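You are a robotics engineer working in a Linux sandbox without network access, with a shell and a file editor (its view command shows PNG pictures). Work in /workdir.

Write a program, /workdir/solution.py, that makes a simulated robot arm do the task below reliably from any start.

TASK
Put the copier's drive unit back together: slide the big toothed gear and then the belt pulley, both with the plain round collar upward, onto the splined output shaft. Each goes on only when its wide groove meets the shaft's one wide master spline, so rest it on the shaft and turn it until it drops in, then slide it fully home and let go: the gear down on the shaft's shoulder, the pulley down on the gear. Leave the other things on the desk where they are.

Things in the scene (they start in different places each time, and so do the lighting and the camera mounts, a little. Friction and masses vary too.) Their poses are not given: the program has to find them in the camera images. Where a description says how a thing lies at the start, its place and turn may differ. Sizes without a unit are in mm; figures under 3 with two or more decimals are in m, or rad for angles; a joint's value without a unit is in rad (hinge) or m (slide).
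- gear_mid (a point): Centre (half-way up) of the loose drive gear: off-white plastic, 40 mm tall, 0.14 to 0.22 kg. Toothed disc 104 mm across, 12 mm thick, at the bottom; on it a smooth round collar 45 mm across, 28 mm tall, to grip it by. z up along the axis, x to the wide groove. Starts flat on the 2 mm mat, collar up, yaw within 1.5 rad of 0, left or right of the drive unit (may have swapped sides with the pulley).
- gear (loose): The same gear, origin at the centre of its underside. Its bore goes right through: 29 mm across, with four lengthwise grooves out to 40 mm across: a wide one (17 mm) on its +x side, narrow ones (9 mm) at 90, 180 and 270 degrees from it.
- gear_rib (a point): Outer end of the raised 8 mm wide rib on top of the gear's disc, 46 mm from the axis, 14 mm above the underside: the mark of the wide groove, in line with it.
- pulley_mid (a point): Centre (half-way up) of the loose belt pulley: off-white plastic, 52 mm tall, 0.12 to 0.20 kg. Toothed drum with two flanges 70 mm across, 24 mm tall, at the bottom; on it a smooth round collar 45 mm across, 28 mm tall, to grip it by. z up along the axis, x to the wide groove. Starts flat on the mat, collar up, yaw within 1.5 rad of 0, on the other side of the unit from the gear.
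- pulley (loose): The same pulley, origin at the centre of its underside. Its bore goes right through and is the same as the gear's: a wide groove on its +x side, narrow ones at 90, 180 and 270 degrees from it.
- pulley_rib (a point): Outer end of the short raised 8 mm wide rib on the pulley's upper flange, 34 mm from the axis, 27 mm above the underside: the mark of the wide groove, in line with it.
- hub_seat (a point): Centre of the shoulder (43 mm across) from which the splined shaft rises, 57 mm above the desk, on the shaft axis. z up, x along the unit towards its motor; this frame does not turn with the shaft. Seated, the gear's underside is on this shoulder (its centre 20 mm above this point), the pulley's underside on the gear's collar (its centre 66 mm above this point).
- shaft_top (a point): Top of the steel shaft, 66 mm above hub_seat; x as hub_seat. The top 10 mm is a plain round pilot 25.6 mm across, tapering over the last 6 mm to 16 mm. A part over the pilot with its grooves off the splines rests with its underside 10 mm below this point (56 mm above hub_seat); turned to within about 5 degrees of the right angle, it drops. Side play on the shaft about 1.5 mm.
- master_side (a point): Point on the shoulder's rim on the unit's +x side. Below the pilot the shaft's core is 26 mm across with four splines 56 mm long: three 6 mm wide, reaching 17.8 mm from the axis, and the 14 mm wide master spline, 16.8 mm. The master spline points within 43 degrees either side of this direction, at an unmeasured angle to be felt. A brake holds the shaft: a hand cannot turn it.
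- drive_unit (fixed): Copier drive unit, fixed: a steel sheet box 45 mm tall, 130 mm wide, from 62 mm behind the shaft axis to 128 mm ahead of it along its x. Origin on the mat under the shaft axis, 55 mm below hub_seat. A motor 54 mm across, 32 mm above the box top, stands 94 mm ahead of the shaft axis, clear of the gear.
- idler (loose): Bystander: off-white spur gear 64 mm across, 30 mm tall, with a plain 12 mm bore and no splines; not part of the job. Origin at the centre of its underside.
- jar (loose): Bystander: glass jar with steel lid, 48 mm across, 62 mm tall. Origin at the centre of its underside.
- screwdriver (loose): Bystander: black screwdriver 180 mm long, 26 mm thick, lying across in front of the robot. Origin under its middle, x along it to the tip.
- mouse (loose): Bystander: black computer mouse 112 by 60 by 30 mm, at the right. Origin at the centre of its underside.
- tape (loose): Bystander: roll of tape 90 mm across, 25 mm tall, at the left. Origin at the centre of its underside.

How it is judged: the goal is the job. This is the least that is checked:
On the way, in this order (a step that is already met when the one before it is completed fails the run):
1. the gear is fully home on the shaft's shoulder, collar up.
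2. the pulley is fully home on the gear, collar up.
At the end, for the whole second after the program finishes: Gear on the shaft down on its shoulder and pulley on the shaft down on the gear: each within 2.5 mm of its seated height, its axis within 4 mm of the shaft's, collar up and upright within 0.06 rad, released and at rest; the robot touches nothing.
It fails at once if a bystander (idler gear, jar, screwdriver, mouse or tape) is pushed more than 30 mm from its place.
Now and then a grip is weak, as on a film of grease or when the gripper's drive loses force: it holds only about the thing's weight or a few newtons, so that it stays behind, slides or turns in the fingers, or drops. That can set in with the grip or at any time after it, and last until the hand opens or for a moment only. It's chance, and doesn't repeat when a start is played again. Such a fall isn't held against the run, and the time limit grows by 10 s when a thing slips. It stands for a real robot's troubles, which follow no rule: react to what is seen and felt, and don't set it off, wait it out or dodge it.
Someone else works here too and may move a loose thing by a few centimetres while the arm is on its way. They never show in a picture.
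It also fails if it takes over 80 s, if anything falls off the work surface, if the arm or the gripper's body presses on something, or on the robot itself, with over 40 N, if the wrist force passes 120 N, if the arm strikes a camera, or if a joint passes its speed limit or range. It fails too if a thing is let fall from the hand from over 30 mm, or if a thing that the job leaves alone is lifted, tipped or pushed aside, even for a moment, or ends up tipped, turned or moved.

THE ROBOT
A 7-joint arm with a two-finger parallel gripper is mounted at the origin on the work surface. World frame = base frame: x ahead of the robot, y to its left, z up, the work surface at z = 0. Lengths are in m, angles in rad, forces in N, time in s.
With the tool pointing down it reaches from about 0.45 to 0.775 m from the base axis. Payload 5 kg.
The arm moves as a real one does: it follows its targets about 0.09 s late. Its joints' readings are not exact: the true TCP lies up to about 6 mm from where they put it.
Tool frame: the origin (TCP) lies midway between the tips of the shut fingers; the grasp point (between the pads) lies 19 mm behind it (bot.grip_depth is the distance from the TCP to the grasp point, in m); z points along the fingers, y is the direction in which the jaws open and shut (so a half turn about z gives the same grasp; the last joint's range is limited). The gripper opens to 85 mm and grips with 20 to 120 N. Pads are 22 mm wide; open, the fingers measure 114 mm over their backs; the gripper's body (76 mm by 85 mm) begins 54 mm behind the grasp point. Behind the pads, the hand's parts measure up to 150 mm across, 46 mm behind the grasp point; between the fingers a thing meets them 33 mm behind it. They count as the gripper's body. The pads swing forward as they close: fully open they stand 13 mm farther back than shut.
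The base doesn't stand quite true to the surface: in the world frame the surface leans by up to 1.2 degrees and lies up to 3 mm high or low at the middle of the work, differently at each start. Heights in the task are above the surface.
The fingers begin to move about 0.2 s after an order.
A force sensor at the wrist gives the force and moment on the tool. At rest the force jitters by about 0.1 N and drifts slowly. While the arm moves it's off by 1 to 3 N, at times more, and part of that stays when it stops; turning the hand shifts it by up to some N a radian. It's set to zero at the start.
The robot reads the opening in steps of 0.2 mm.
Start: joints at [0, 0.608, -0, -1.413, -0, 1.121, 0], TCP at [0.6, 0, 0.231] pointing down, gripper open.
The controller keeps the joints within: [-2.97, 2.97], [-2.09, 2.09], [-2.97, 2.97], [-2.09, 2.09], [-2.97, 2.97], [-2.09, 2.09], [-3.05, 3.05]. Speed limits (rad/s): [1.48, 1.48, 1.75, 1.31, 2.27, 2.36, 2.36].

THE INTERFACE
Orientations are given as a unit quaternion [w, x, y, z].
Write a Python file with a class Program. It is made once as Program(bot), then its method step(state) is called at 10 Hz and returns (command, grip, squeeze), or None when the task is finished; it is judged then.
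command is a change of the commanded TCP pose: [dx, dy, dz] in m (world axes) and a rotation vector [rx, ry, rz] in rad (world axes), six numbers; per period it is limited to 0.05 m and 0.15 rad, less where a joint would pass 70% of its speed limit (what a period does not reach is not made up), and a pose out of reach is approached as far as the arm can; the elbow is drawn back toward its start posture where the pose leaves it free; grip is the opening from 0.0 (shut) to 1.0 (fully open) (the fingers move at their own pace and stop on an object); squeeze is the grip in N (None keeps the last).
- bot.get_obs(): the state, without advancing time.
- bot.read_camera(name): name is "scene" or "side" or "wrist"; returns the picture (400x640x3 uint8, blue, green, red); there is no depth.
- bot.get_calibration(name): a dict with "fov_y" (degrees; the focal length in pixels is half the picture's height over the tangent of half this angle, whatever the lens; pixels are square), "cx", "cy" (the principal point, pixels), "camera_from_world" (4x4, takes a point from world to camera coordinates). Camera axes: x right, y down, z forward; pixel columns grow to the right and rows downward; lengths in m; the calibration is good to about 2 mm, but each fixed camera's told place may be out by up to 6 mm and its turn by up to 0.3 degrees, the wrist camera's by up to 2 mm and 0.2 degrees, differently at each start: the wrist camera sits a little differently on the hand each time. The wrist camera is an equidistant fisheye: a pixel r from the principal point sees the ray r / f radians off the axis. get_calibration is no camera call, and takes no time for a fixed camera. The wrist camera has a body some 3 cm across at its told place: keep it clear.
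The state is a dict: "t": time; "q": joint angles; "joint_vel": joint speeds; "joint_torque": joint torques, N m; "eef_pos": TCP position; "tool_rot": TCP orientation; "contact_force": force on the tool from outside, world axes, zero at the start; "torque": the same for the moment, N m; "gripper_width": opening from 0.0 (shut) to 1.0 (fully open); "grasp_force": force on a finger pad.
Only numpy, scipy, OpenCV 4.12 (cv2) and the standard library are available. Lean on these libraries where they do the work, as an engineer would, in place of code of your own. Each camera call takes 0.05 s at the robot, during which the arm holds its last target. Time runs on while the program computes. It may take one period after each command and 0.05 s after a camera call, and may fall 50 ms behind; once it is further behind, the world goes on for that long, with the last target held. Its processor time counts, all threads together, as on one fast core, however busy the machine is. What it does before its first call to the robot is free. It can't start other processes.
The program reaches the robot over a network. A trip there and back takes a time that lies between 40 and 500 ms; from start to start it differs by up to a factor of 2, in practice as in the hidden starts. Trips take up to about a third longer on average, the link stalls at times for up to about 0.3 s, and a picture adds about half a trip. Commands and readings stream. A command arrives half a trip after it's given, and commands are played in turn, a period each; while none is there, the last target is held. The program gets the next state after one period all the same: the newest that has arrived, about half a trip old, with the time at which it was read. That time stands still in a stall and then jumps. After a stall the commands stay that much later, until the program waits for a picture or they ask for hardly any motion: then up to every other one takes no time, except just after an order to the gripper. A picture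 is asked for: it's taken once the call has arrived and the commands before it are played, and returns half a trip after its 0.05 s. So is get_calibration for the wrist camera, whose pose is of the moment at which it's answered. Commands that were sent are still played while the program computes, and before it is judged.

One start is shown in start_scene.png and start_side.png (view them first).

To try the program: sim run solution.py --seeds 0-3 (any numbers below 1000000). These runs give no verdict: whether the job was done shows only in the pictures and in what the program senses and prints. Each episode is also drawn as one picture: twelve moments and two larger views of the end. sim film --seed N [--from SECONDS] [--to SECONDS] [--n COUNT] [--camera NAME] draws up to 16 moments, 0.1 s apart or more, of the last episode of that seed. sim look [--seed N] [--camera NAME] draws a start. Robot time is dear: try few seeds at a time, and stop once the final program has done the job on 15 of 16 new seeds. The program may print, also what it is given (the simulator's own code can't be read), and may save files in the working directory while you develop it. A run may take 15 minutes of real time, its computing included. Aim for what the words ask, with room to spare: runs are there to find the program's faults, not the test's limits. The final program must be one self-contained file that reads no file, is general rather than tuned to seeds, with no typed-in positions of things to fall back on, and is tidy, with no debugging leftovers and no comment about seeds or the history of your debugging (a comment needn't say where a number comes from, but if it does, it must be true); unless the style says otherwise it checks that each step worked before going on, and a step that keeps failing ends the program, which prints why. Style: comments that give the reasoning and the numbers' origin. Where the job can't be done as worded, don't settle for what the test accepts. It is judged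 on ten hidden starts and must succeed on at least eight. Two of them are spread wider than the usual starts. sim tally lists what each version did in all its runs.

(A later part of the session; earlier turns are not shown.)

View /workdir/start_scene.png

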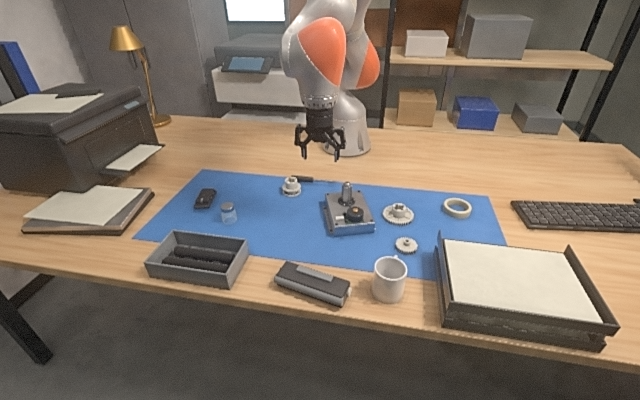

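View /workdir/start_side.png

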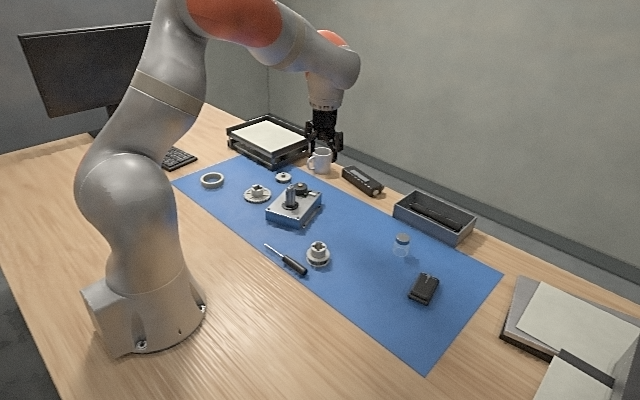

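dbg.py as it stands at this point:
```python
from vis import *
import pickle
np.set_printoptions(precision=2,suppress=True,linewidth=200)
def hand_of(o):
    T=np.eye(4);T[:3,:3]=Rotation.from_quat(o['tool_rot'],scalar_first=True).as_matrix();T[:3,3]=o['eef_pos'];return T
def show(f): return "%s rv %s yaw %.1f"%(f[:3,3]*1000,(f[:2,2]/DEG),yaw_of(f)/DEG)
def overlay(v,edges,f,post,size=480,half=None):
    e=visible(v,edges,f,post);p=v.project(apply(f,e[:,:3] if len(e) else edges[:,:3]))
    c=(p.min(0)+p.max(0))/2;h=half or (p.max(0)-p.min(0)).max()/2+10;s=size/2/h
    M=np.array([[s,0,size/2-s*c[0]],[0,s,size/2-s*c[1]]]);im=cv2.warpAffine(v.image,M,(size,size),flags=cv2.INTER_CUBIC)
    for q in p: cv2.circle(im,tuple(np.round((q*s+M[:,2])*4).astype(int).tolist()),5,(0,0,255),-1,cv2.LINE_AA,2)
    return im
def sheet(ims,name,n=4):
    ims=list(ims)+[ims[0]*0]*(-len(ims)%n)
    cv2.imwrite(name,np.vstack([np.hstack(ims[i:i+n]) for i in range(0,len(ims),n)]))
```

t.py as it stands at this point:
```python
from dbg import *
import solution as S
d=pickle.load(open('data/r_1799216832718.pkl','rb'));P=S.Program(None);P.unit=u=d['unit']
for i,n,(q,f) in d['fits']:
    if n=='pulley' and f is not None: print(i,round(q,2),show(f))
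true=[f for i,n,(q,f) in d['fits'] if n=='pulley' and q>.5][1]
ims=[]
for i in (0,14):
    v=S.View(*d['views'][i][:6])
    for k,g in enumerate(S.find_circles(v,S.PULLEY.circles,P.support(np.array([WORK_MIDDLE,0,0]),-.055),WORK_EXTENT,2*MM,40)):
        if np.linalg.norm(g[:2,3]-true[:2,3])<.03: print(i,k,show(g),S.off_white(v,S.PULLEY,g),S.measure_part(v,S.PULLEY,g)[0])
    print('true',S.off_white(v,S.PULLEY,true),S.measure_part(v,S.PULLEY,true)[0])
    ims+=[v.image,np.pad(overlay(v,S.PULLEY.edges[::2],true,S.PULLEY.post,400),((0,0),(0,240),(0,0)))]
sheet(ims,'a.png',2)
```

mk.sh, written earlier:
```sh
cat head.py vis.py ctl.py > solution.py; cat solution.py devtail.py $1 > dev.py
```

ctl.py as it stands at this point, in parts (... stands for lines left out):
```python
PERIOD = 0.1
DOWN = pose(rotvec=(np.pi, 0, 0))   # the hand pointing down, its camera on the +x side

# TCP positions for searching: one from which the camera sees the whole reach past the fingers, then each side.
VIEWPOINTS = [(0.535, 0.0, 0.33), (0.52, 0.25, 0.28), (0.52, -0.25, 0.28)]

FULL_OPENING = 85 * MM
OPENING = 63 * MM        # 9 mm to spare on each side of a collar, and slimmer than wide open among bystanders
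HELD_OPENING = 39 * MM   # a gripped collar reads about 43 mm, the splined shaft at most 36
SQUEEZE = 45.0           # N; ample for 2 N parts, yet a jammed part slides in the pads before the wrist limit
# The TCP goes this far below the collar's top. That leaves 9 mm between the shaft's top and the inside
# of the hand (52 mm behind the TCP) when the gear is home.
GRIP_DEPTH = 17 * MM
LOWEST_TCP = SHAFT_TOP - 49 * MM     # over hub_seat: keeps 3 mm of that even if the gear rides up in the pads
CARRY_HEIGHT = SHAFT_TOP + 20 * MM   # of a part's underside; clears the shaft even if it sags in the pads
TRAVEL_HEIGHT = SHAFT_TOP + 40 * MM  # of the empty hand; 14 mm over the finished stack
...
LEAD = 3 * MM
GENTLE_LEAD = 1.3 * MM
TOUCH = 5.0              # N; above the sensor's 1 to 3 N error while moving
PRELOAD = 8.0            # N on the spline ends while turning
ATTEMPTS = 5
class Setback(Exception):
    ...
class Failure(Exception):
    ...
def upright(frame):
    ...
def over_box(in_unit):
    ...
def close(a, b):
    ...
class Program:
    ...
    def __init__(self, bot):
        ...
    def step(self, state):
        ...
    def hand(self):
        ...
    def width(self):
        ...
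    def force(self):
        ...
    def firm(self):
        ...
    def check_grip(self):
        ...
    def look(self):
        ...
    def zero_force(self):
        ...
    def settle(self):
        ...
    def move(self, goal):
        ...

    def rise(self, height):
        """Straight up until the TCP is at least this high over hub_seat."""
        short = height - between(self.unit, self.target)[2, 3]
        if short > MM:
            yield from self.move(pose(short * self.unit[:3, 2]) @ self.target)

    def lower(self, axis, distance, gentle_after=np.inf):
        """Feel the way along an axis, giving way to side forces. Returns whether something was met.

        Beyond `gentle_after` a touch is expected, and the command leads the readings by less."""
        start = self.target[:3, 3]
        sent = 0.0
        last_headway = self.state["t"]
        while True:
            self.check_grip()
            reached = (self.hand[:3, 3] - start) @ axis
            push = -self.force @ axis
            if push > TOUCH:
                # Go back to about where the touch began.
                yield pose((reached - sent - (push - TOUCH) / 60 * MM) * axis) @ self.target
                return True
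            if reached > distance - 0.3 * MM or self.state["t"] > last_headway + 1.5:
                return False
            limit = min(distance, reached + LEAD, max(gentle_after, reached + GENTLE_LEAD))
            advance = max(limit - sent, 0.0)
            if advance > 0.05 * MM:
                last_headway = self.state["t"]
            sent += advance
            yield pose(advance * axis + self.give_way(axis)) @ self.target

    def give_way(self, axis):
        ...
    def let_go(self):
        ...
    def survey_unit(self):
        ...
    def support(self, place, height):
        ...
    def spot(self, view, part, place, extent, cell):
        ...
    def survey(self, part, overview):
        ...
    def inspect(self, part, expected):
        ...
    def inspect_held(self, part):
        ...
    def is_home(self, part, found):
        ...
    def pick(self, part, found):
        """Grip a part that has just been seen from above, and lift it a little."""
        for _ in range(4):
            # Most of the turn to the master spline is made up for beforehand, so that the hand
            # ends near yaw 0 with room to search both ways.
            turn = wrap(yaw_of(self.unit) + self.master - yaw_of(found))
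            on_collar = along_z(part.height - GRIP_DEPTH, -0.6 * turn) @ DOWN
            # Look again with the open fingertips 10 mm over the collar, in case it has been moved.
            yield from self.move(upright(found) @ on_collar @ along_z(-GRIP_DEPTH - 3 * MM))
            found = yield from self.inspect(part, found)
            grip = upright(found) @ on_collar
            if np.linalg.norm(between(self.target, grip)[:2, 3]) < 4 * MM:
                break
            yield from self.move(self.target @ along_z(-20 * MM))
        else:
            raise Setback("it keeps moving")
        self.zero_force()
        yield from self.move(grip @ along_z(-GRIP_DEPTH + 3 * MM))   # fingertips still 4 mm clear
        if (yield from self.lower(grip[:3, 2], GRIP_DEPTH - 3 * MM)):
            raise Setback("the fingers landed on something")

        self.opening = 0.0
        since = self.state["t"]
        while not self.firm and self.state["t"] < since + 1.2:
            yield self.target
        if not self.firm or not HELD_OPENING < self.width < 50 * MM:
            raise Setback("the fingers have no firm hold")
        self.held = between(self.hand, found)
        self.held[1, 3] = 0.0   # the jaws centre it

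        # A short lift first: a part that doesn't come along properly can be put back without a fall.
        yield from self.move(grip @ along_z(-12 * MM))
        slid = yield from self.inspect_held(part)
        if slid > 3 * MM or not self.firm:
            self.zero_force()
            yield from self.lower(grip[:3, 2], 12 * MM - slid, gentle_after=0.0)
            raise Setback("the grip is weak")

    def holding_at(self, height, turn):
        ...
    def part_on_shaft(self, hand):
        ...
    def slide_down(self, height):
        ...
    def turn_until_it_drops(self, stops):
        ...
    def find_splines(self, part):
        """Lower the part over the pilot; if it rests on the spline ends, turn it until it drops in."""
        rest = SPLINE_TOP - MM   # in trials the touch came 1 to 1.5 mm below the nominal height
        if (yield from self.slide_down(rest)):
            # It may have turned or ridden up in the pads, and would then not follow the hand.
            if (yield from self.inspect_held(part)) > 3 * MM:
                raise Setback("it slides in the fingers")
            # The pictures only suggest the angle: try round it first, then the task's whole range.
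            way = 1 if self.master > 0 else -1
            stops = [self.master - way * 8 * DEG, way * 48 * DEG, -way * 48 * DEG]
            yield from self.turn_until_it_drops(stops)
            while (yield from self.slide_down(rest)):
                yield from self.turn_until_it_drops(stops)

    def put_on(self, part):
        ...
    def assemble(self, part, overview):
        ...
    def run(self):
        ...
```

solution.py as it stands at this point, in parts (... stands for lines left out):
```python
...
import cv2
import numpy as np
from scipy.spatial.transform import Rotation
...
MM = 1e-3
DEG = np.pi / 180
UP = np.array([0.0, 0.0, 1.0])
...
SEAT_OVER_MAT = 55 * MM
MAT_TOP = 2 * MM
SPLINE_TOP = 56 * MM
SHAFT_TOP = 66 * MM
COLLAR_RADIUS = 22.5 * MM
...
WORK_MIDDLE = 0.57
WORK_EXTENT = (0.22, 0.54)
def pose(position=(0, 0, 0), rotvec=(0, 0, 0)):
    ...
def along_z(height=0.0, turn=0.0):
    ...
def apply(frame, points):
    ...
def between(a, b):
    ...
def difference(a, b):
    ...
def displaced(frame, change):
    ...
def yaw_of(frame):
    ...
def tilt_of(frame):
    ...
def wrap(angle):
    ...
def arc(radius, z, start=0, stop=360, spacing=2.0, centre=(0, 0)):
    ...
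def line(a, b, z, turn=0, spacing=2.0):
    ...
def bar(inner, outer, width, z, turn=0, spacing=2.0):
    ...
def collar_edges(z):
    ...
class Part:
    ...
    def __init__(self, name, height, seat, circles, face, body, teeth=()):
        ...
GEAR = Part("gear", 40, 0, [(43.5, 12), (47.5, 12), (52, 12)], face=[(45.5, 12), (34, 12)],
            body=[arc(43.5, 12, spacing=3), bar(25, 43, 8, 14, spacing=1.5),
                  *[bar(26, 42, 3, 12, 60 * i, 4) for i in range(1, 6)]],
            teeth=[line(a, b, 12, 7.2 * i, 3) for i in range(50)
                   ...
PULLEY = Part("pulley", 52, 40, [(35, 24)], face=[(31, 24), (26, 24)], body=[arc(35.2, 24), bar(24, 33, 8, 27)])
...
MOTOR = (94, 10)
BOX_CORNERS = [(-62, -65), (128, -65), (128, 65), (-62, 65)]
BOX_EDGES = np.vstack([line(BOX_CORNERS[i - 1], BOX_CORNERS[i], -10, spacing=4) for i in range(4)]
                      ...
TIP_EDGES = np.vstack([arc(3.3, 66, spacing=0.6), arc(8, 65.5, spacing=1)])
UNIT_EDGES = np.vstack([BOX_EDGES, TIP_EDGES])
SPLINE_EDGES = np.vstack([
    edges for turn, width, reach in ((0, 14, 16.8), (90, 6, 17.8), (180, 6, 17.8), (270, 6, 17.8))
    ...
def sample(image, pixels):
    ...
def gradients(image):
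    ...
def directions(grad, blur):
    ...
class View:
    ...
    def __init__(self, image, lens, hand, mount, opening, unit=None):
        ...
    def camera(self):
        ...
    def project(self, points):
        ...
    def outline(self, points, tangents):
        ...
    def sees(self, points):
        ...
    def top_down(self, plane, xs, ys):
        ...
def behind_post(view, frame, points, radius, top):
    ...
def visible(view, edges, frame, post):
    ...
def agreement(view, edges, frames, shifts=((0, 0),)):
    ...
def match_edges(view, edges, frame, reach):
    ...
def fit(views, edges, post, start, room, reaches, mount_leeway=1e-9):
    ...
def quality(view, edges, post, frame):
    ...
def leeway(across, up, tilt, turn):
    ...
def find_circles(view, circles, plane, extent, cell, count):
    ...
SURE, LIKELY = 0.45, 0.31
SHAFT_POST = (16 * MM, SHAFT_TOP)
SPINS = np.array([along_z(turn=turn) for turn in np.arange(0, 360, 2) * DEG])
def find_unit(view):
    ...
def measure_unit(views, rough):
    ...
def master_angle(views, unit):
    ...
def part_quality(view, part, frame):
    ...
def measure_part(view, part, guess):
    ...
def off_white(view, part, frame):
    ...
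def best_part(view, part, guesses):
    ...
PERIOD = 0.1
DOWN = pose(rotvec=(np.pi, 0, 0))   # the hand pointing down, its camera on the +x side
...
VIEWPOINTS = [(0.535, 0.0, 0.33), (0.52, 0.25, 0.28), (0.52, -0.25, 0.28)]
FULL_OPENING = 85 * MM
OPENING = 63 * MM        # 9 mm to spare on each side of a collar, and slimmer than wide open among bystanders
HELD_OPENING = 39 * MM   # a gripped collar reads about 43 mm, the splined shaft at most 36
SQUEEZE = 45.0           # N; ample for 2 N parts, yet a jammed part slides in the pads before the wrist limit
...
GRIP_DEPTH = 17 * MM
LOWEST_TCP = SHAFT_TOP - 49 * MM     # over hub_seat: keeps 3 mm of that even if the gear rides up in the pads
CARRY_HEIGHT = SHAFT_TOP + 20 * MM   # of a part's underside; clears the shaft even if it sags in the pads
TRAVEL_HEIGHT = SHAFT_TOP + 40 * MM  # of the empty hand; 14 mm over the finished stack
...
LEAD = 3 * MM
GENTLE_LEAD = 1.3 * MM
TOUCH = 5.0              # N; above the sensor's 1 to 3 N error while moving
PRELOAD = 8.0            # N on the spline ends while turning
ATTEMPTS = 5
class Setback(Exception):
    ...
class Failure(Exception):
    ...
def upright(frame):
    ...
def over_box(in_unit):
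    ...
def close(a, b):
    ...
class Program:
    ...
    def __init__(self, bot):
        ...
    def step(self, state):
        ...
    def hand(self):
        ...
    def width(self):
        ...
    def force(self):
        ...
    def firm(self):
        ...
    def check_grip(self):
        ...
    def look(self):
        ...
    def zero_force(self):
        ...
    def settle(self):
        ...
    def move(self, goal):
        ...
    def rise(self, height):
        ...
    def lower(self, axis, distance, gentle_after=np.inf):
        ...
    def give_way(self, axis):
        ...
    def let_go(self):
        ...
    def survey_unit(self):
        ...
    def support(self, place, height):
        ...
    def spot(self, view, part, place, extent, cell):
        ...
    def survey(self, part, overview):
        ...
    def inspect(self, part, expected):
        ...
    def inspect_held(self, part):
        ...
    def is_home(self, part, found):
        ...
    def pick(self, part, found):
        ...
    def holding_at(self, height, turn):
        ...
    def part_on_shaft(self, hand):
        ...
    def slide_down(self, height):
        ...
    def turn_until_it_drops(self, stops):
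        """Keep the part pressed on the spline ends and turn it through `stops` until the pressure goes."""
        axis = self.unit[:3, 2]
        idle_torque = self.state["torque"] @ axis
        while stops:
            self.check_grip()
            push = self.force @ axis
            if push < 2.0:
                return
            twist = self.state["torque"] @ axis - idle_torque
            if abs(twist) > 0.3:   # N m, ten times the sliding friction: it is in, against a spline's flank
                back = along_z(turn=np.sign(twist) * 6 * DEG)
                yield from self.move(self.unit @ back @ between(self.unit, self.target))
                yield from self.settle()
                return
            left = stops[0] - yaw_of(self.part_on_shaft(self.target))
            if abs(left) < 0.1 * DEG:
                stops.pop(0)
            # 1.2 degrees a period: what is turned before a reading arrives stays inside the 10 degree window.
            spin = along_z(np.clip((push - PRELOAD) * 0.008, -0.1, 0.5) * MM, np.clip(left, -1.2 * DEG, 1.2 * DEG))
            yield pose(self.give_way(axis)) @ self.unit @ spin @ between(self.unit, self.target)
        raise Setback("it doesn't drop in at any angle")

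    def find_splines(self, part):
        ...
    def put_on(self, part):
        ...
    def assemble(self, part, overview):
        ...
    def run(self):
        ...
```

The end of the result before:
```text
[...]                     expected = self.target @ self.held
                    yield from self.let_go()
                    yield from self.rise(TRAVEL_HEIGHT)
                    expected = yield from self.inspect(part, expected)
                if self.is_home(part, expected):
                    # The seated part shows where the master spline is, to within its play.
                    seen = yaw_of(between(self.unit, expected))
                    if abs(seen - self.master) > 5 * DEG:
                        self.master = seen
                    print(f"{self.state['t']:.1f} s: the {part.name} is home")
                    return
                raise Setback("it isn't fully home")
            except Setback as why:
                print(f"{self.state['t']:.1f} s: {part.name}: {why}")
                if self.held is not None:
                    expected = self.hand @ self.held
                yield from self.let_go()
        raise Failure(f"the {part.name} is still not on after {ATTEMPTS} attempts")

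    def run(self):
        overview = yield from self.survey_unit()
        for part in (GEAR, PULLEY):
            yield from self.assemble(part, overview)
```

```bash
cd /workdir; python3 - <<'E'
s=open('ctl.py').read()
s=s.replace('''            yield from self.move(upright(found) @ on_collar @ along_z(-GRIP_DEPTH - 3 * MM))
''','''            yield from self.approach(upright(found) @ on_collar @ along_z(-GRIP_DEPTH - 3 * MM))
''').replace('''                break
            yield from self.move(self.target @ along_z(-20 * MM))
''','''                break
''')
s=s.replace('''    def lower(self, axis''','''    def approach(self, goal):
        """Come down on a goal from above: a slanting path could graze the shaft or a bystander."""
        if np.linalg.norm((goal - self.target)[:2, 3]) > 12 * MM:
            yield from self.rise(TRAVEL_HEIGHT)
            yield from self.move(pose((self.target - goal)[2, 3] * UP) @ goal)
        yield from self.move(goal)

    def lower(self, axis''')
s=s.replace("# N; ample for 2 N parts, yet a jammed part slides in the pads before the wrist limit","# N; ample for parts that weigh about 2 N and for the preload below")
s=s.replace("# in trials the touch came 1 to 1.5 mm below the nominal height","# measured: the touch comes 1 to 1.5 mm below the nominal height")
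open('ctl.py','w').write(s)
E
cat > x.py <<'E'
_ma = master_angle
def master_angle(v,u):
    a=_ma(v,u); return a + (-1 if a>0 else 1)*14*DEG
_Q = Program
class Program(_Q):
    first=True; short=True
    def turn_until_it_drops(s, stops):
        b=s.bias
        if s.first: s.bias=b-np.array([0,0,3.]); s.first=False
        yield from super().turn_until_it_drops(stops)
        s.bias=b; print('turn ended',round(s.state['t'],1),_show(s.part_on_shaft(s.target)),s.force,s.state['torque'])
    def slide_down(s,h):
        if h==0.04 and s.short: s.short=False; h=0.05
        return (yield from super().slide_down(h))
E
sh mk.sh x.py; sim run dev.py --seeds 17
```

```text
seed 17: ran (54.6 s, 1.48 s of it while the program computed)
  peaks (forces smoothed over 0.04 s; joint_speed as a share of its limit): {'wrist_N': 29.46, 'joint_speed': 0.52}
  printed:
    data/r_1799217036424.pkl
      unit q0.82 (570.0 -31.2 61.8) tilt 0.9 yaw -8.2 dm [-0.9   0.64  0.  ] master 29.0 [28.5 29.5]
      t13.2-14.8 lower True F [-1.  0. 12.] (0.0 0.0 54.6) tilt 0.0 yaw 29.0
    turn ended 20.4 (-0.1 -0.1 53.8) tilt 0.2 yaw 37.2 [-0.49 -0.25  0.29] [-0.14  0.15  0.  ]
      t20.8-25.8 lower True F [-8. -0. 29.] (-0.1 -0.1 -0.9) tilt 0.2 yaw 37.2
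    27.4 s: the gear is home
      t27.4 v0 pulley q0.44 (-132.0 -395.9 -55.3) tilt 0.3 yaw -1.3 cpu 0.24
      t33.6 in-hand change (-0.1 0.4 -11.2) tilt 0.4 yaw -4.7 14
    33.9 s: pulley: the grip is weak
      t43.0-44.5 lower True F [-1. -1. -0.] (0.0 -0.0 55.7) tilt 0.0 yaw 37.3
    turn ended 44.8 (0.1 -0.2 55.6) tilt 0.4 yaw 37.5 [-1.08 -0.64 -0.08] [-0.24  0.32  0.02]
    46.6 s: pulley: it catches on the shaft
      t48.4-49.9 lower True F [-1. -0. -0.] (0.0 0.0 55.7) tilt 0.0 yaw 37.3
    turn ended 50.2 (0.1 -0.2 55.6) tilt 0.4 yaw 37.4 [-1.05 -0.43  0.42] [-0.25  0.3  -0.  ]
      t50.9-52.0 lower True F [-2.  0. 19.] (0.1 -0.2 40.4) tilt 0.4 yaw 37.4
    53.2 s: the pulley is home
seed 17 drawn, picture: /workdir/pics/film_20_17.png
1 run
```

```bash
cd /workdir; cat > t.py <<'E'
from dbg import *
import glob
for fn in sorted(glob.glob('data/r_*')):
    d=pickle.load(open(fn,'rb'));L=d['log']
    for i in range(1,len(L)):
        if L[i][3] is not None and L[i-1][3] is None:
            h=L[i][3];w=L[i:i+10]
            print(fn[13:20],'P' if h[2,3]>.029 else 'G',round(L[i][0]['t'],1),'yaw %6.1f'%(yaw_of(h)/DEG),(h[:3,3]*1000).round(1),'gf',[round(x[0]['grasp_force']) for x in w],'w',round(w[0][0]['gripper_width']*85,1),round(w[-1][0]['gripper_width']*85,1))
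d=pickle.load(open('data/r_1799217036424.pkl','rb'))
for st,tg,b,h in d['log']:
    if 17.6<st['t']<20.5: print(round(st['t'],1),show(between(d['unit'],tg@h)),(st['contact_force']-b).round(1),st['torque'])
E
python3 t.py; sim tally
```

```text
5284692 G 21.8 yaw   28.8 [-0.  0. 23.] gf [44, 46, 46, 46, 46, 46, 46, 46, 46, 46] w 43.1 42.8
5284692 P 47.3 yaw   78.5 [-0.1  0.  35.3] gf [44, 44, 46, 46, 46, 46, 46, 46, 46, 46] w 42.8 42.6
5284695 G 21.5 yaw  -23.0 [-0.2  0.  23.3] gf [44, 46, 46, 46, 46, 46, 46, 46, 46, 46] w 42.8 42.8
5284695 P 42.3 yaw  -23.1 [-0.1  0.  35.3] gf [44, 44, 46, 46, 46, 46, 46, 46, 47, 47] w 42.8 42.6
5491605 G 9.7 yaw   27.2 [-0.2  0.  23.2] gf [45, 45, 46, 46, 46, 46, 46, 46, 46, 46] w 43.1 42.8
5491605 P 26.3 yaw   -1.4 [-0.2  0.  35.3] gf [45, 45, 46, 46, 46, 46, 46, 46, 46, 46] w 42.8 42.8
5491649 G 10.5 yaw   16.1 [-0.2  0.  23.3] gf [44, 44, 46, 46, 46, 46, 46, 46, 46, 46] w 42.8 42.8
5491649 P 26.4 yaw   -8.6 [-0.1  0.  35.2] gf [44, 44, 46, 46, 46, 46, 46, 46, 46, 46] w 42.8 42.6
5491676 G 10.4 yaw   11.3 [-0.   0.  23.3] gf [45, 45, 46, 46, 46, 46, 46, 46, 46, 46] w 43.1 42.8
5491676 P 27.9 yaw   -1.0 [-0.1  0.  35.3] gf [44, 44, 46, 46, 46, 46, 46, 46, 46, 46] w 42.8 42.6
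5491681 G 10.0 yaw   29.2 [-0.2  0.  23.3] gf [45, 45, 45, 46, 46, 46, 46, 46, 46, 46] w 43.1 42.8
5491681 P 27.2 yaw   28.4 [-0.1  0.  35.3] gf [45, 45, 46, 23, 16, 9, 16, 18, 19, 20] w 42.8 42.8
5491681 P 34.2 yaw   28.0 [-0.1  0.  35.3] gf [45, 45, 46, 46, 46, 46, 46, 46, 46, 46] w 42.8 42.8
5995801 G 9.2 yaw    8.2 [-0.1  0.  23.3] gf [44, 45, 46, 46, 46, 46, 46, 46, 46, 46] w 42.8 42.8
5995801 P 43.6 yaw  -44.5 [-0.1  0.  35.3] gf [45, 45, 45, 46, 46, 46, 46, 46, 46, 46] w 42.8 42.6
6132903 G 9.9 yaw   -5.1 [-0.1  0.  23.3] gf [45, 45, 46, 46, 46, 46, 46, 46, 46, 46] w 42.8 42.8
6194415 G 9.9 yaw   14.1 [-0.1  0.  23.3] gf [44, 44, 46, 46, 46, 46, 46, 46, 46, 46] w 42.8 42.8
6194415 P 28.2 yaw   25.1 [-0.1  0.  35.3] gf [44, 44, 44, 46, 46, 46, 46, 46, 46, 46] w 42.8 42.8
6359550 G 10.9 yaw   53.9 [-0.1  0.  23.3] gf [45, 45, 46, 46, 46, 46, 46, 46, 46, 46] w 42.8 42.8
6359550 P 28.3 yaw   28.8 [-0.1  0.  35.3] gf [44, 44, 46, 46, 46, 46, 46, 46, 46, 46] w 42.8 42.8
6359562 G 10.3 yaw   54.8 [-0.2  0.  23.3] gf [45, 45, 46, 46, 46, 46, 46, 46, 46, 46] w 42.8 42.6
6359562 P 26.6 yaw   20.1 [-0.2  0.  35.3] gf [45, 45, 46, 46, 46, 46, 46, 46, 46, 46] w 42.8 42.6
6359608 G 10.8 yaw  -61.4 [-0.1  0.  23.3] gf [44, 44, 46, 46, 46, 46, 46, 46, 46, 46] w 42.8 42.8
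6359608 P 28.8 yaw    0.7 [-0.1  0.  35.3] gf [44, 44, 46, 46, 46, 46, 46, 46, 46, 46] w 42.8 42.6
6359641 G 10.2 yaw  -33.3 [-0.1  0.  23.3] gf [45, 45, 46, 46, 46, 46, 46, 46, 46, 46] w 42.8 42.8
6359641 P 27.0 yaw   10.7 [-0.1  0.  35.3] gf [44, 45, 46, 46, 46, 46, 46, 46, 46, 46] w 43.1 42.8
6446357 G 10.1 yaw   48.0 [-0.2  0.  23.3] gf [45, 45, 46, 46, 46, 46, 46, 46, 46, 46] w 42.8 42.8
6446357 P 27.9 yaw   -7.1 [-0.2  0.  35.3] gf [44, 44, 46, 46, 46, 46, 46, 46, 46, 46] w 42.8 42.8
6451389 G 9.9 yaw  -30.7 [-0.2  0.  23.3] gf [45, 45, 46, 46, 46, 46, 46, 46, 46, 46] w 42.8 42.8
6451389 P 26.0 yaw    0.1 [-0.2  0.  35.3] gf [45, 45, 46, 46, 46, 46, 46, 46, 46, 46] w 42.8 42.6
6653479 G 9.7 yaw    0.9 [-0.1  0.  23.3] gf [44, 44, 46, 46, 46, 46, 46, 46, 46, 46] w 42.8 42.6
6653479 P 22.5 yaw  -39.3 [-0.   0.  35.3] gf [43, 43, 23, 8, 7, 11, 11, 12, 13, 13] w 42.8 43.3
6653479 P 29.4 yaw  -41.8 [-0.   0.  35.2] gf [42, 43, 46, 46, 46, 46, 46, 46, 46, 46] w 42.8 42.6
6653479 P 37.0 yaw  -41.5 [-0.  0. 35.] gf [43, 43, 45, 46, 46, 46, 46, 46, 46, 46] w 43.1 42.6
6832718 G 10.7 yaw  -24.8 [-0.1  0.  23.3] gf [45, 45, 45, 46, 46, 46, 46, 46, 46, 46] w 42.8 42.8
6832718 G 20.8 yaw    8.9 [-0.2  0.  23.2] gf [45, 45, 46, 46, 46, 46, 46, 46, 46, 46] w 42.8 42.8
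6832718 P 41.4 yaw  -13.0 [-0.1  0.  35.2] gf [43, 43, 46, 46, 46, 46, 46, 46, 46, 46] w 42.8 42.6
7036424 G 9.7 yaw  -23.4 [-0.2  0.  23.3] gf [44, 45, 46, 46, 46, 46, 46, 46, 46, 46] w 42.8 42.8
7036424 P 33.0 yaw  -13.8 [-0.2  0.  35.3] gf [44, 47, 15, 12, 8, 13, 14, 15, 16, 16] w 42.8 43.1
7036424 P 39.0 yaw  -11.7 [-0.2  0.  35.3] gf [44, 45, 46, 46, 46, 46, 46, 46, 46, 46] w 42.8 42.8
17.7 [-0.06 -0.08 54.59] rv [0.1  0.15] yaw 40.2 [-0.1  0.2  4. ] [-0.    0.   -0.05]
17.8 [-0.06 -0.09 54.55] rv [0.09 0.15] yaw 41.4 [0.3 0.3 3.2] [-0.03  0.02  0.03]
17.9 [-0.06 -0.09 54.52] rv [0.09 0.15] yaw 42.6 [0.1 0.3 3.4] [-0.03  0.01 -0.01]
18.0 [-0.05 -0.09 54.48] rv [0.09 0.15] yaw 43.8 [0.1 0.2 3.1] [-0.02  0.01  0.01]
18.1 [-0.05 -0.09 54.44] rv [0.09 0.15] yaw 45.0 [0.3 0.1 3.2] [-0.03  0.02 -0.01]
18.2 [-0.05 -0.09 54.4 ] rv [0.08 0.16] yaw 46.2 [ 0.3 -0.2  3.1] [-0.03  0.02  0.02]
18.3 [-0.05 -0.09 54.36] rv [0.08 0.16] yaw 47.4 [ 0.2 -0.1  3.4] [-0.04  0.03 -0.  ]
18.4 [-0.05 -0.09 54.33] rv [0.08 0.16] yaw 48.0 [-0.2 -0.   3.4] [-0.03  0.02 -0.  ]
18.5 [-0.05 -0.09 54.29] rv [0.08 0.16] yaw 48.0 [-0.5 -0.1  3.4] [-0.07  0.08  0.02]
18.6 [-0.05 -0.09 54.26] rv [0.08 0.16] yaw 46.8 [-0.7 -0.3  3.5] [-0.11  0.14 -0.01]
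18.7 [-0.05 -0.09 54.22] rv [0.08 0.16] yaw 45.6 [-0.7  0.2  3.9] [-0.14  0.14 -0.  ]
18.8 [-0.05 -0.09 54.19] rv [0.09 0.15] yaw 44.4 [-0.1 -0.1  3.5] [-0.07  0.04 -0.  ]
18.9 [-0.06 -0.09 54.15] rv [0.09 0.15] yaw 43.2 [0.2 0.3 2.9] [-0.04  0.01 -0.01]
19.0 [-0.06 -0.09 54.11] rv [0.09 0.15] yaw 42.0 [-0.   0.   2.9] [-0.03  0.02  0.02]
19.1 [-0.06 -0.09 54.06] rv [0.1  0.15] yaw 40.8 [-0.  -0.2  2.6] [-0.03  0.02  0.  ]
19.2 [-0.06 -0.08 54.02] rv [0.1  0.15] yaw 39.6 [ 0.4 -0.1  2.8] [-0.03  0.02  0.01]
19.3 [-0.06 -0.08 53.98] rv [0.1  0.14] yaw 38.4 [-0.4  0.2  3.3] [-0.05 -0.01 -0.01]
19.4 [-0.06 -0.08 53.95] rv [0.11 0.14] yaw 37.2 [0.2 0.1 3.2] [-0.01  0.02 -0.  ]
19.5 [-0.07 -0.08 53.9 ] rv [0.11 0.14] yaw 36.0 [-0.1 -0.1  2.9] [-0.    0.02 -0.01]
19.6 [-0.07 -0.08 53.86] rv [0.11 0.14] yaw 34.8 [-0.5 -0.7  3. ] [-0.11  0.1   0.  ]
19.7 [-0.07 -0.08 53.83] rv [0.11 0.13] yaw 33.6 [-0.8 -0.6  3.3] [-0.18  0.27  0.02]
19.8 [-0.07 -0.08 53.79] rv [0.12 0.13] yaw 32.4 [-1.6 -0.7  3.1] [-0.17  0.43  0.08]
19.9 [-0.07 -0.07 53.75] rv [0.12 0.13] yaw 31.2 [-1.7 -1.1  3.6] [-0.19  0.49  0.28]
20.0 [-0.07 -0.08 53.75] rv [0.11 0.13] yaw 34.2 [-2.3 -1.2  4. ] [-0.27  0.47  0.54]
20.1 [-0.06 -0.08 53.75] rv [0.11 0.14] yaw 37.2 [-2.4 -2.   5.3] [-0.38  0.51  0.69]
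20.2 [-0.06 -0.08 53.75] rv [0.11 0.14] yaw 37.2 [-0.9 -0.5  3.5] [-0.21  0.38  0.02]
20.3 [-0.06 -0.08 53.75] rv [0.11 0.14] yaw 37.2 [ 0.2 -0.   3.5] [-0.08  0.16  0.05]
20.4 [-0.06 -0.08 52.38] rv [0.11 0.14] yaw 37.2 [-0.5 -0.3  0.3] [-0.14  0.15  0.  ]
20.5 [-0.06 -0.08 52.35] rv [0.11 0.14] yaw 37.2 [-0.4 -0.5  0.4] [-0.13  0.15  0.03]
version 1, probe.py: 1 runs, on seeds 0; peak wrist force 0 N, highest fall 0 mm, largest shift of a thing to be left alone 0 mm
version 2, probe.py: 1 runs, on seeds 0; peak wrist force 23 N, highest fall 0 mm, largest shift of a thing to be left alone 0 mm
version 3, dev.py: 2 runs, on seeds 0-1; peak wrist force 22 N, highest fall 0 mm, largest shift of a thing to be left alone 0 mm
version 4, dev.py: 4 runs, on seeds 2-5; peak wrist force 45 N, highest fall 0 mm, largest shift of a thing to be left alone 0 mm
version 5, dev.py: 1 runs, on seeds 6; peak wrist force 23 N, highest fall 0 mm, largest shift of a thing to be left alone 0 mm
version 6, dev.py: 1 runs, on seeds 7; peak wrist force 9 N, highest fall 16 mm, largest shift of a thing to be left alone 0 mm
version 7, dev.py: 1 runs, on seeds 8; peak wrist force 27 N, highest fall 56 mm, largest shift of a thing to be left alone 0 mm
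version 8, dev.py: 6 runs, on seeds 9-14; peak wrist force 38 N, highest fall 0 mm, largest shift of a thing to be left alone 0 mm
version 9, dev.py: 1 runs, on seeds 15; peak wrist force 29 N, highest fall 74 mm, largest shift of a thing to be left alone 0 mm
version 10, dev.py: 1 runs, on seeds 16; peak wrist force 63 N, highest fall 29 mm, largest shift of a thing to be left alone 0 mm
version 11, dev.py: 1 runs, on seeds 17; peak wrist force 30 N, highest fall 0 mm, largest shift of a thing to be left alone 0 mm
The program as it stands hasn't run.
```

```bash
cd /workdir; sed -i 's/back = along_z(turn=np.sign(twist) \* 6 \* DEG)/back = along_z(turn=np.sign(twist) * 9 * DEG)   # half the window, plus what was turned late/' ctl.py; sh mk.sh; awk 'length>120' solution.py; sim run solution.py --seeds 2000-2007
```

```text
seed 2000: ran (41.63 s, 1.27 s of it while the program computed)
  peaks (forces smoothed over 0.04 s; joint_speed as a share of its limit): {'wrist_N': 22.96, 'joint_speed': 0.55}; upsets: ['gear was moved 18 mm at 5.3 s']
  printed:
    26.0 s: the gear is home
    40.1 s: the pulley is home
seed 2001: ran (39.43 s, 0.9 s of it while the program computed)
  peaks (forces smoothed over 0.04 s; joint_speed as a share of its limit): {'wrist_N': 34.26, 'joint_speed': 0.56}
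  printed:
    23.7 s: the gear is home
    38.1 s: the pulley is home
seed 2002: ran (37.51 s, 0.84 s of it while the program computed)
  peaks (forces smoothed over 0.04 s; joint_speed as a share of its limit): {'wrist_N': 29.22, 'joint_speed': 0.52}
  printed:
    22.1 s: the gear is home
    36.1 s: the pulley is home
seed 2003: ran (38.31 s, 0.87 s of it while the program computed)
  peaks (forces smoothed over 0.04 s; joint_speed as a share of its limit): {'wrist_N': 16.76, 'joint_speed': 0.55}
  printed:
    24.2 s: the gear is home
    36.9 s: the pulley is home
seed 2004: ran (37.91 s, 1.02 s of it while the program computed)
  peaks (forces smoothed over 0.04 s; joint_speed as a share of its limit): {'wrist_N': 25.59, 'joint_speed': 0.52}; upsets: ['gear was moved 35 mm at 6.7 s']
  printed:
    24.0 s: the gear is home
    36.5 s: the pulley is home
seed 2005: ran (40.45 s, 0.86 s of it while the program computed)
  peaks (forces smoothed over 0.04 s; joint_speed as a share of its limit): {'wrist_N': 26.47, 'joint_speed': 0.52}; upsets: ['gear was moved 27 mm at 6.2 s']
  printed:
    23.9 s: the gear is home
    39.1 s: the pulley is home
seed 2006: ran (40.43 s, 0.89 s of it while the program computed)
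  peaks (forces smoothed over 0.04 s; joint_speed as a share of its limit): {'wrist_N': 20.48, 'joint_speed': 0.56}; upsets: ['gear was moved 24 mm at 5.2 s']
  printed:
    24.8 s: the gear is home
    39.0 s: the pulley is home
seed 2007: ran (42.48 s, 0.98 s of it while the program computed)
  peaks (forces smoothed over 0.04 s; joint_speed as a share of its limit): {'wrist_N': 32.19, 'joint_speed': 0.58}; upsets: ['gear was moved 34 mm at 5.7 s']
  printed:
    27.9 s: the gear is home
    41.1 s: the pulley is home
seed 2000 drawn, picture: /workdir/pics/film_28_2000.png
seed 2001 drawn, picture: /workdir/pics/film_28_2001.png
seed 2002 drawn, picture: /workdir/pics/film_28_2002.png
seed 2003 drawn, picture: /workdir/pics/film_28_2003.png
seed 2004 drawn, picture: /workdir/pics/film_28_2004.png
seed 2005 drawn, picture: /workdir/pics/film_28_2005.png
seed 2006 drawn, picture: /workdir/pics/film_28_2006.png
seed 2007 drawn, picture: /workdir/pics/film_28_2007.png
8 run
```

```bash
cd /workdir; sim run solution.py --seeds 2008-2015; sim tally | tail -3; python3 - <<'E'
import cv2,glob,numpy as np
ims=[]
for s in range(2000,2016):
    im=cv2.imread(glob.glob('pics/film_*_%d.png'%s)[0])[675:]
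    a=cv2.resize(im[60:360,150:450],(240,240),interpolation=cv2.INTER_AREA); b=cv2.resize(im[130:330,790:990],(240,240),interpolation=cv2.INTER_CUBIC)
    t=np.hstack([a,b]);cv2.putText(t,str(s),(5,20),0,.7,(0,255,255),2);ims.append(t)
cv2.imwrite('a.png',np.vstack([np.hstack(ims[i:i+4]) for i in range(0,16,4)]))
E
```

View /workdir/a.png

```text
seed 2008: ran (40.54 s, 0.88 s of it while the program computed)
  peaks (forces smoothed over 0.04 s; joint_speed as a share of its limit): {'wrist_N': 20.24, 'joint_speed': 0.57}
  printed:
    24.6 s: the gear is home
    39.2 s: the pulley is home
seed 2009: ran (38.72 s, 0.89 s of it while the program computed)
  peaks (forces smoothed over 0.04 s; joint_speed as a share of its limit): {'wrist_N': 28.09, 'joint_speed': 0.6}; upsets: ['gear was moved 31 mm at 5.8 s']
  printed:
    23.6 s: the gear is home
    37.3 s: the pulley is home
seed 2010: ran (37.06 s, 0.95 s of it while the program computed)
  peaks (forces smoothed over 0.04 s; joint_speed as a share of its limit): {'wrist_N': 28.3, 'joint_speed': 0.51}
  printed:
    21.6 s: the gear is home
    35.7 s: the pulley is home
seed 2011: ran (39.79 s, 1.36 s of it while the program computed)
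  peaks (forces smoothed over 0.04 s; joint_speed as a share of its limit): {'wrist_N': 24.64, 'joint_speed': 0.58}; upsets: ['gear was moved 30 mm at 6.1 s']
  printed:
    24.7 s: the gear is home
    38.2 s: the pulley is home
seed 2012: ran (47.87 s, 1.06 s of it while the program computed)
  peaks (forces smoothed over 0.04 s; joint_speed as a share of its limit): {'wrist_N': 19.78, 'joint_speed': 0.55}
  printed:
    13.6 s: gear: the grip is weak
    32.6 s: the gear is home
    46.5 s: the pulley is home
seed 2013: ran (36.68 s, 0.92 s of it while the program computed)
  peaks (forces smoothed over 0.04 s; joint_speed as a share of its limit): {'wrist_N': 17.39, 'joint_speed': 0.59}; upsets: ['gear was moved 24 mm at 5.6 s']
  printed:
    22.3 s: the gear is home
    35.4 s: the pulley is home
seed 2014: ran (39.12 s, 0.6 s of it while the program computed)
  peaks (forces smoothed over 0.04 s; joint_speed as a share of its limit): {'wrist_N': 25.22, 'joint_speed': 0.58}; upsets: ['gear was moved 28 mm at 5.1 s']
  printed:
    22.4 s: the gear is home
    37.8 s: the pulley is home
seed 2015: ran (43.1 s, 1.27 s of it while the program computed)
  peaks (forces smoothed over 0.04 s; joint_speed as a share of its limit): {'wrist_N': 33.03, 'joint_speed': 0.57}; upsets: ['gear was moved 31 mm at 5.7 s']
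  printed:
    22.7 s: the gear is home
    28.4 s: pulley: the grip is weak
    41.7 s: the pulley is home
seed 2008 drawn, picture: /workdir/pics/film_36_2008.png
seed 2009 drawn, picture: /workdir/pics/film_36_2009.png
seed 2010 drawn, picture: /workdir/pics/film_36_2010.png
seed 2011 drawn, picture: /workdir/pics/film_36_2011.png
seed 2012 drawn, picture: /workdir/pics/film_36_2012.png
seed 2013 drawn, picture: /workdir/pics/film_36_2013.png
seed 2014 drawn, picture: /workdir/pics/film_36_2014.png
seed 2015 drawn, picture: /workdir/pics/film_36_2015.png
8 run
version 10, dev.py: 1 runs, on seeds 16; peak wrist force 63 N, highest fall 29 mm, largest shift of a thing to be left alone 0 mm
version 11, dev.py: 1 runs, on seeds 17; peak wrist force 30 N, highest fall 0 mm, largest shift of a thing to be left alone 0 mm
version 12, solution.py as it stands: 16 runs, on seeds 2000-2015; peak wrist force 34 N, highest fall 0 mm, largest shift of a thing to be left alone 0 mm
```

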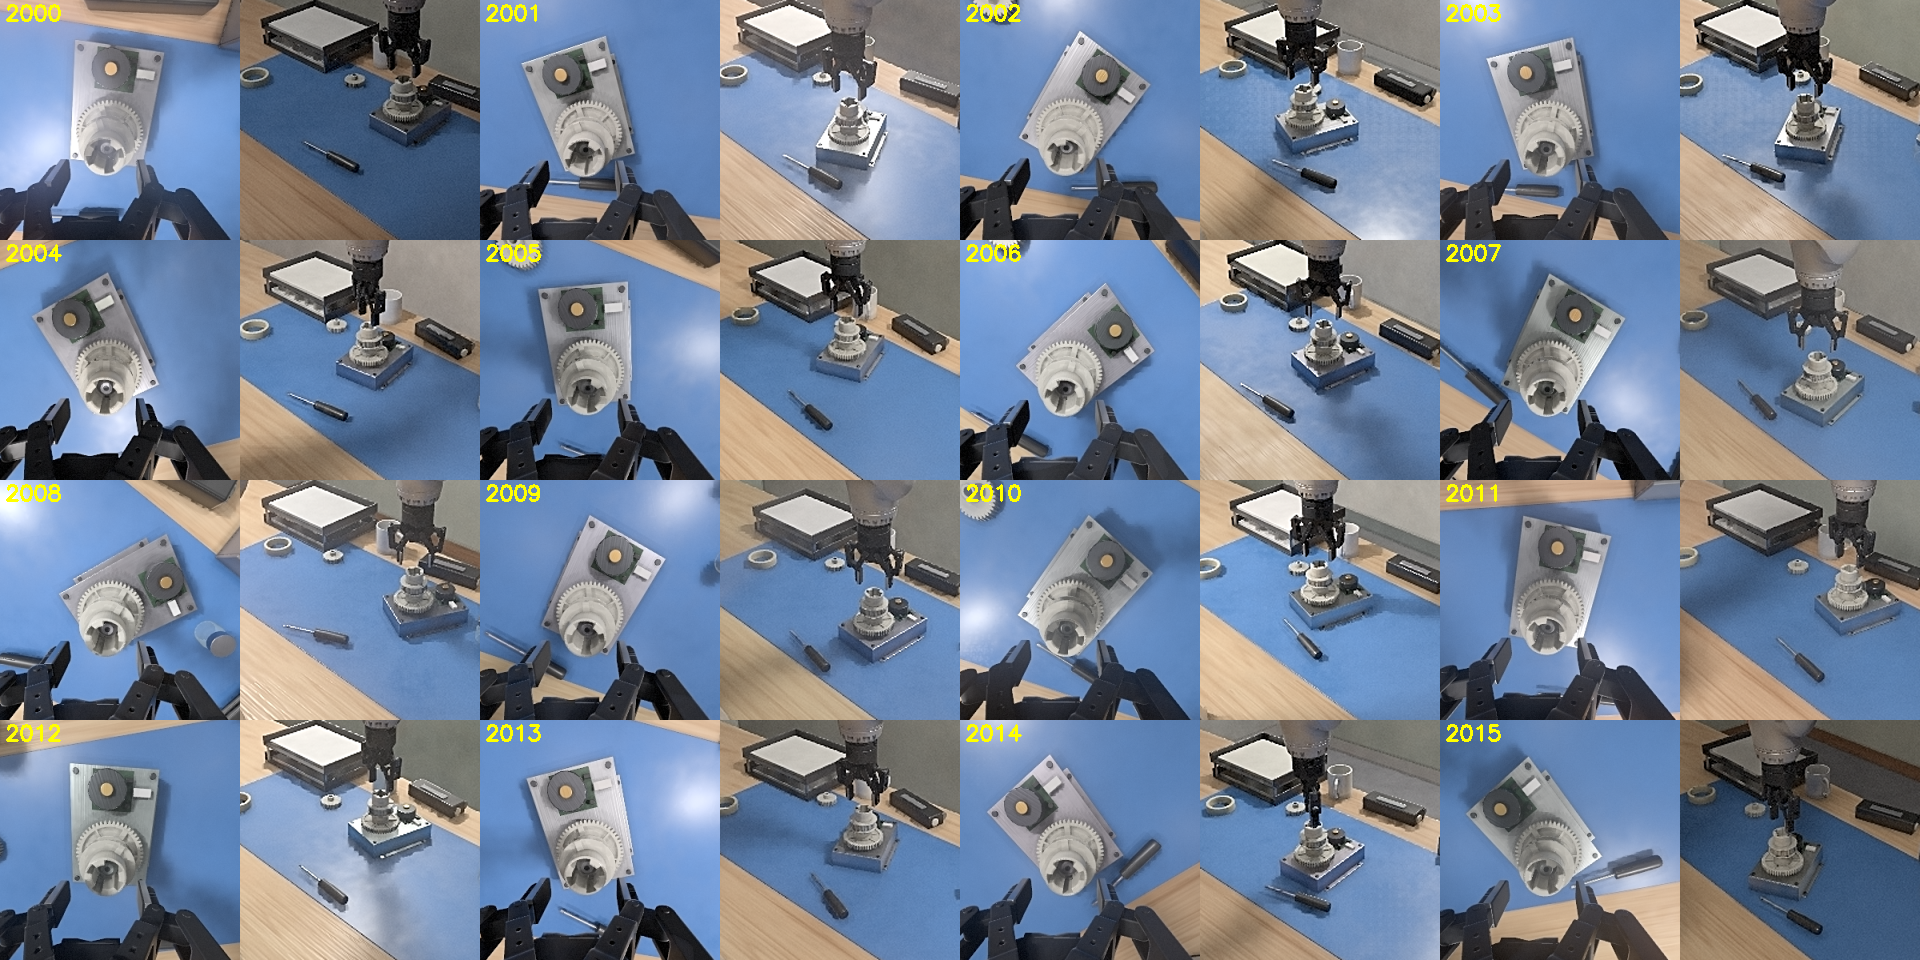

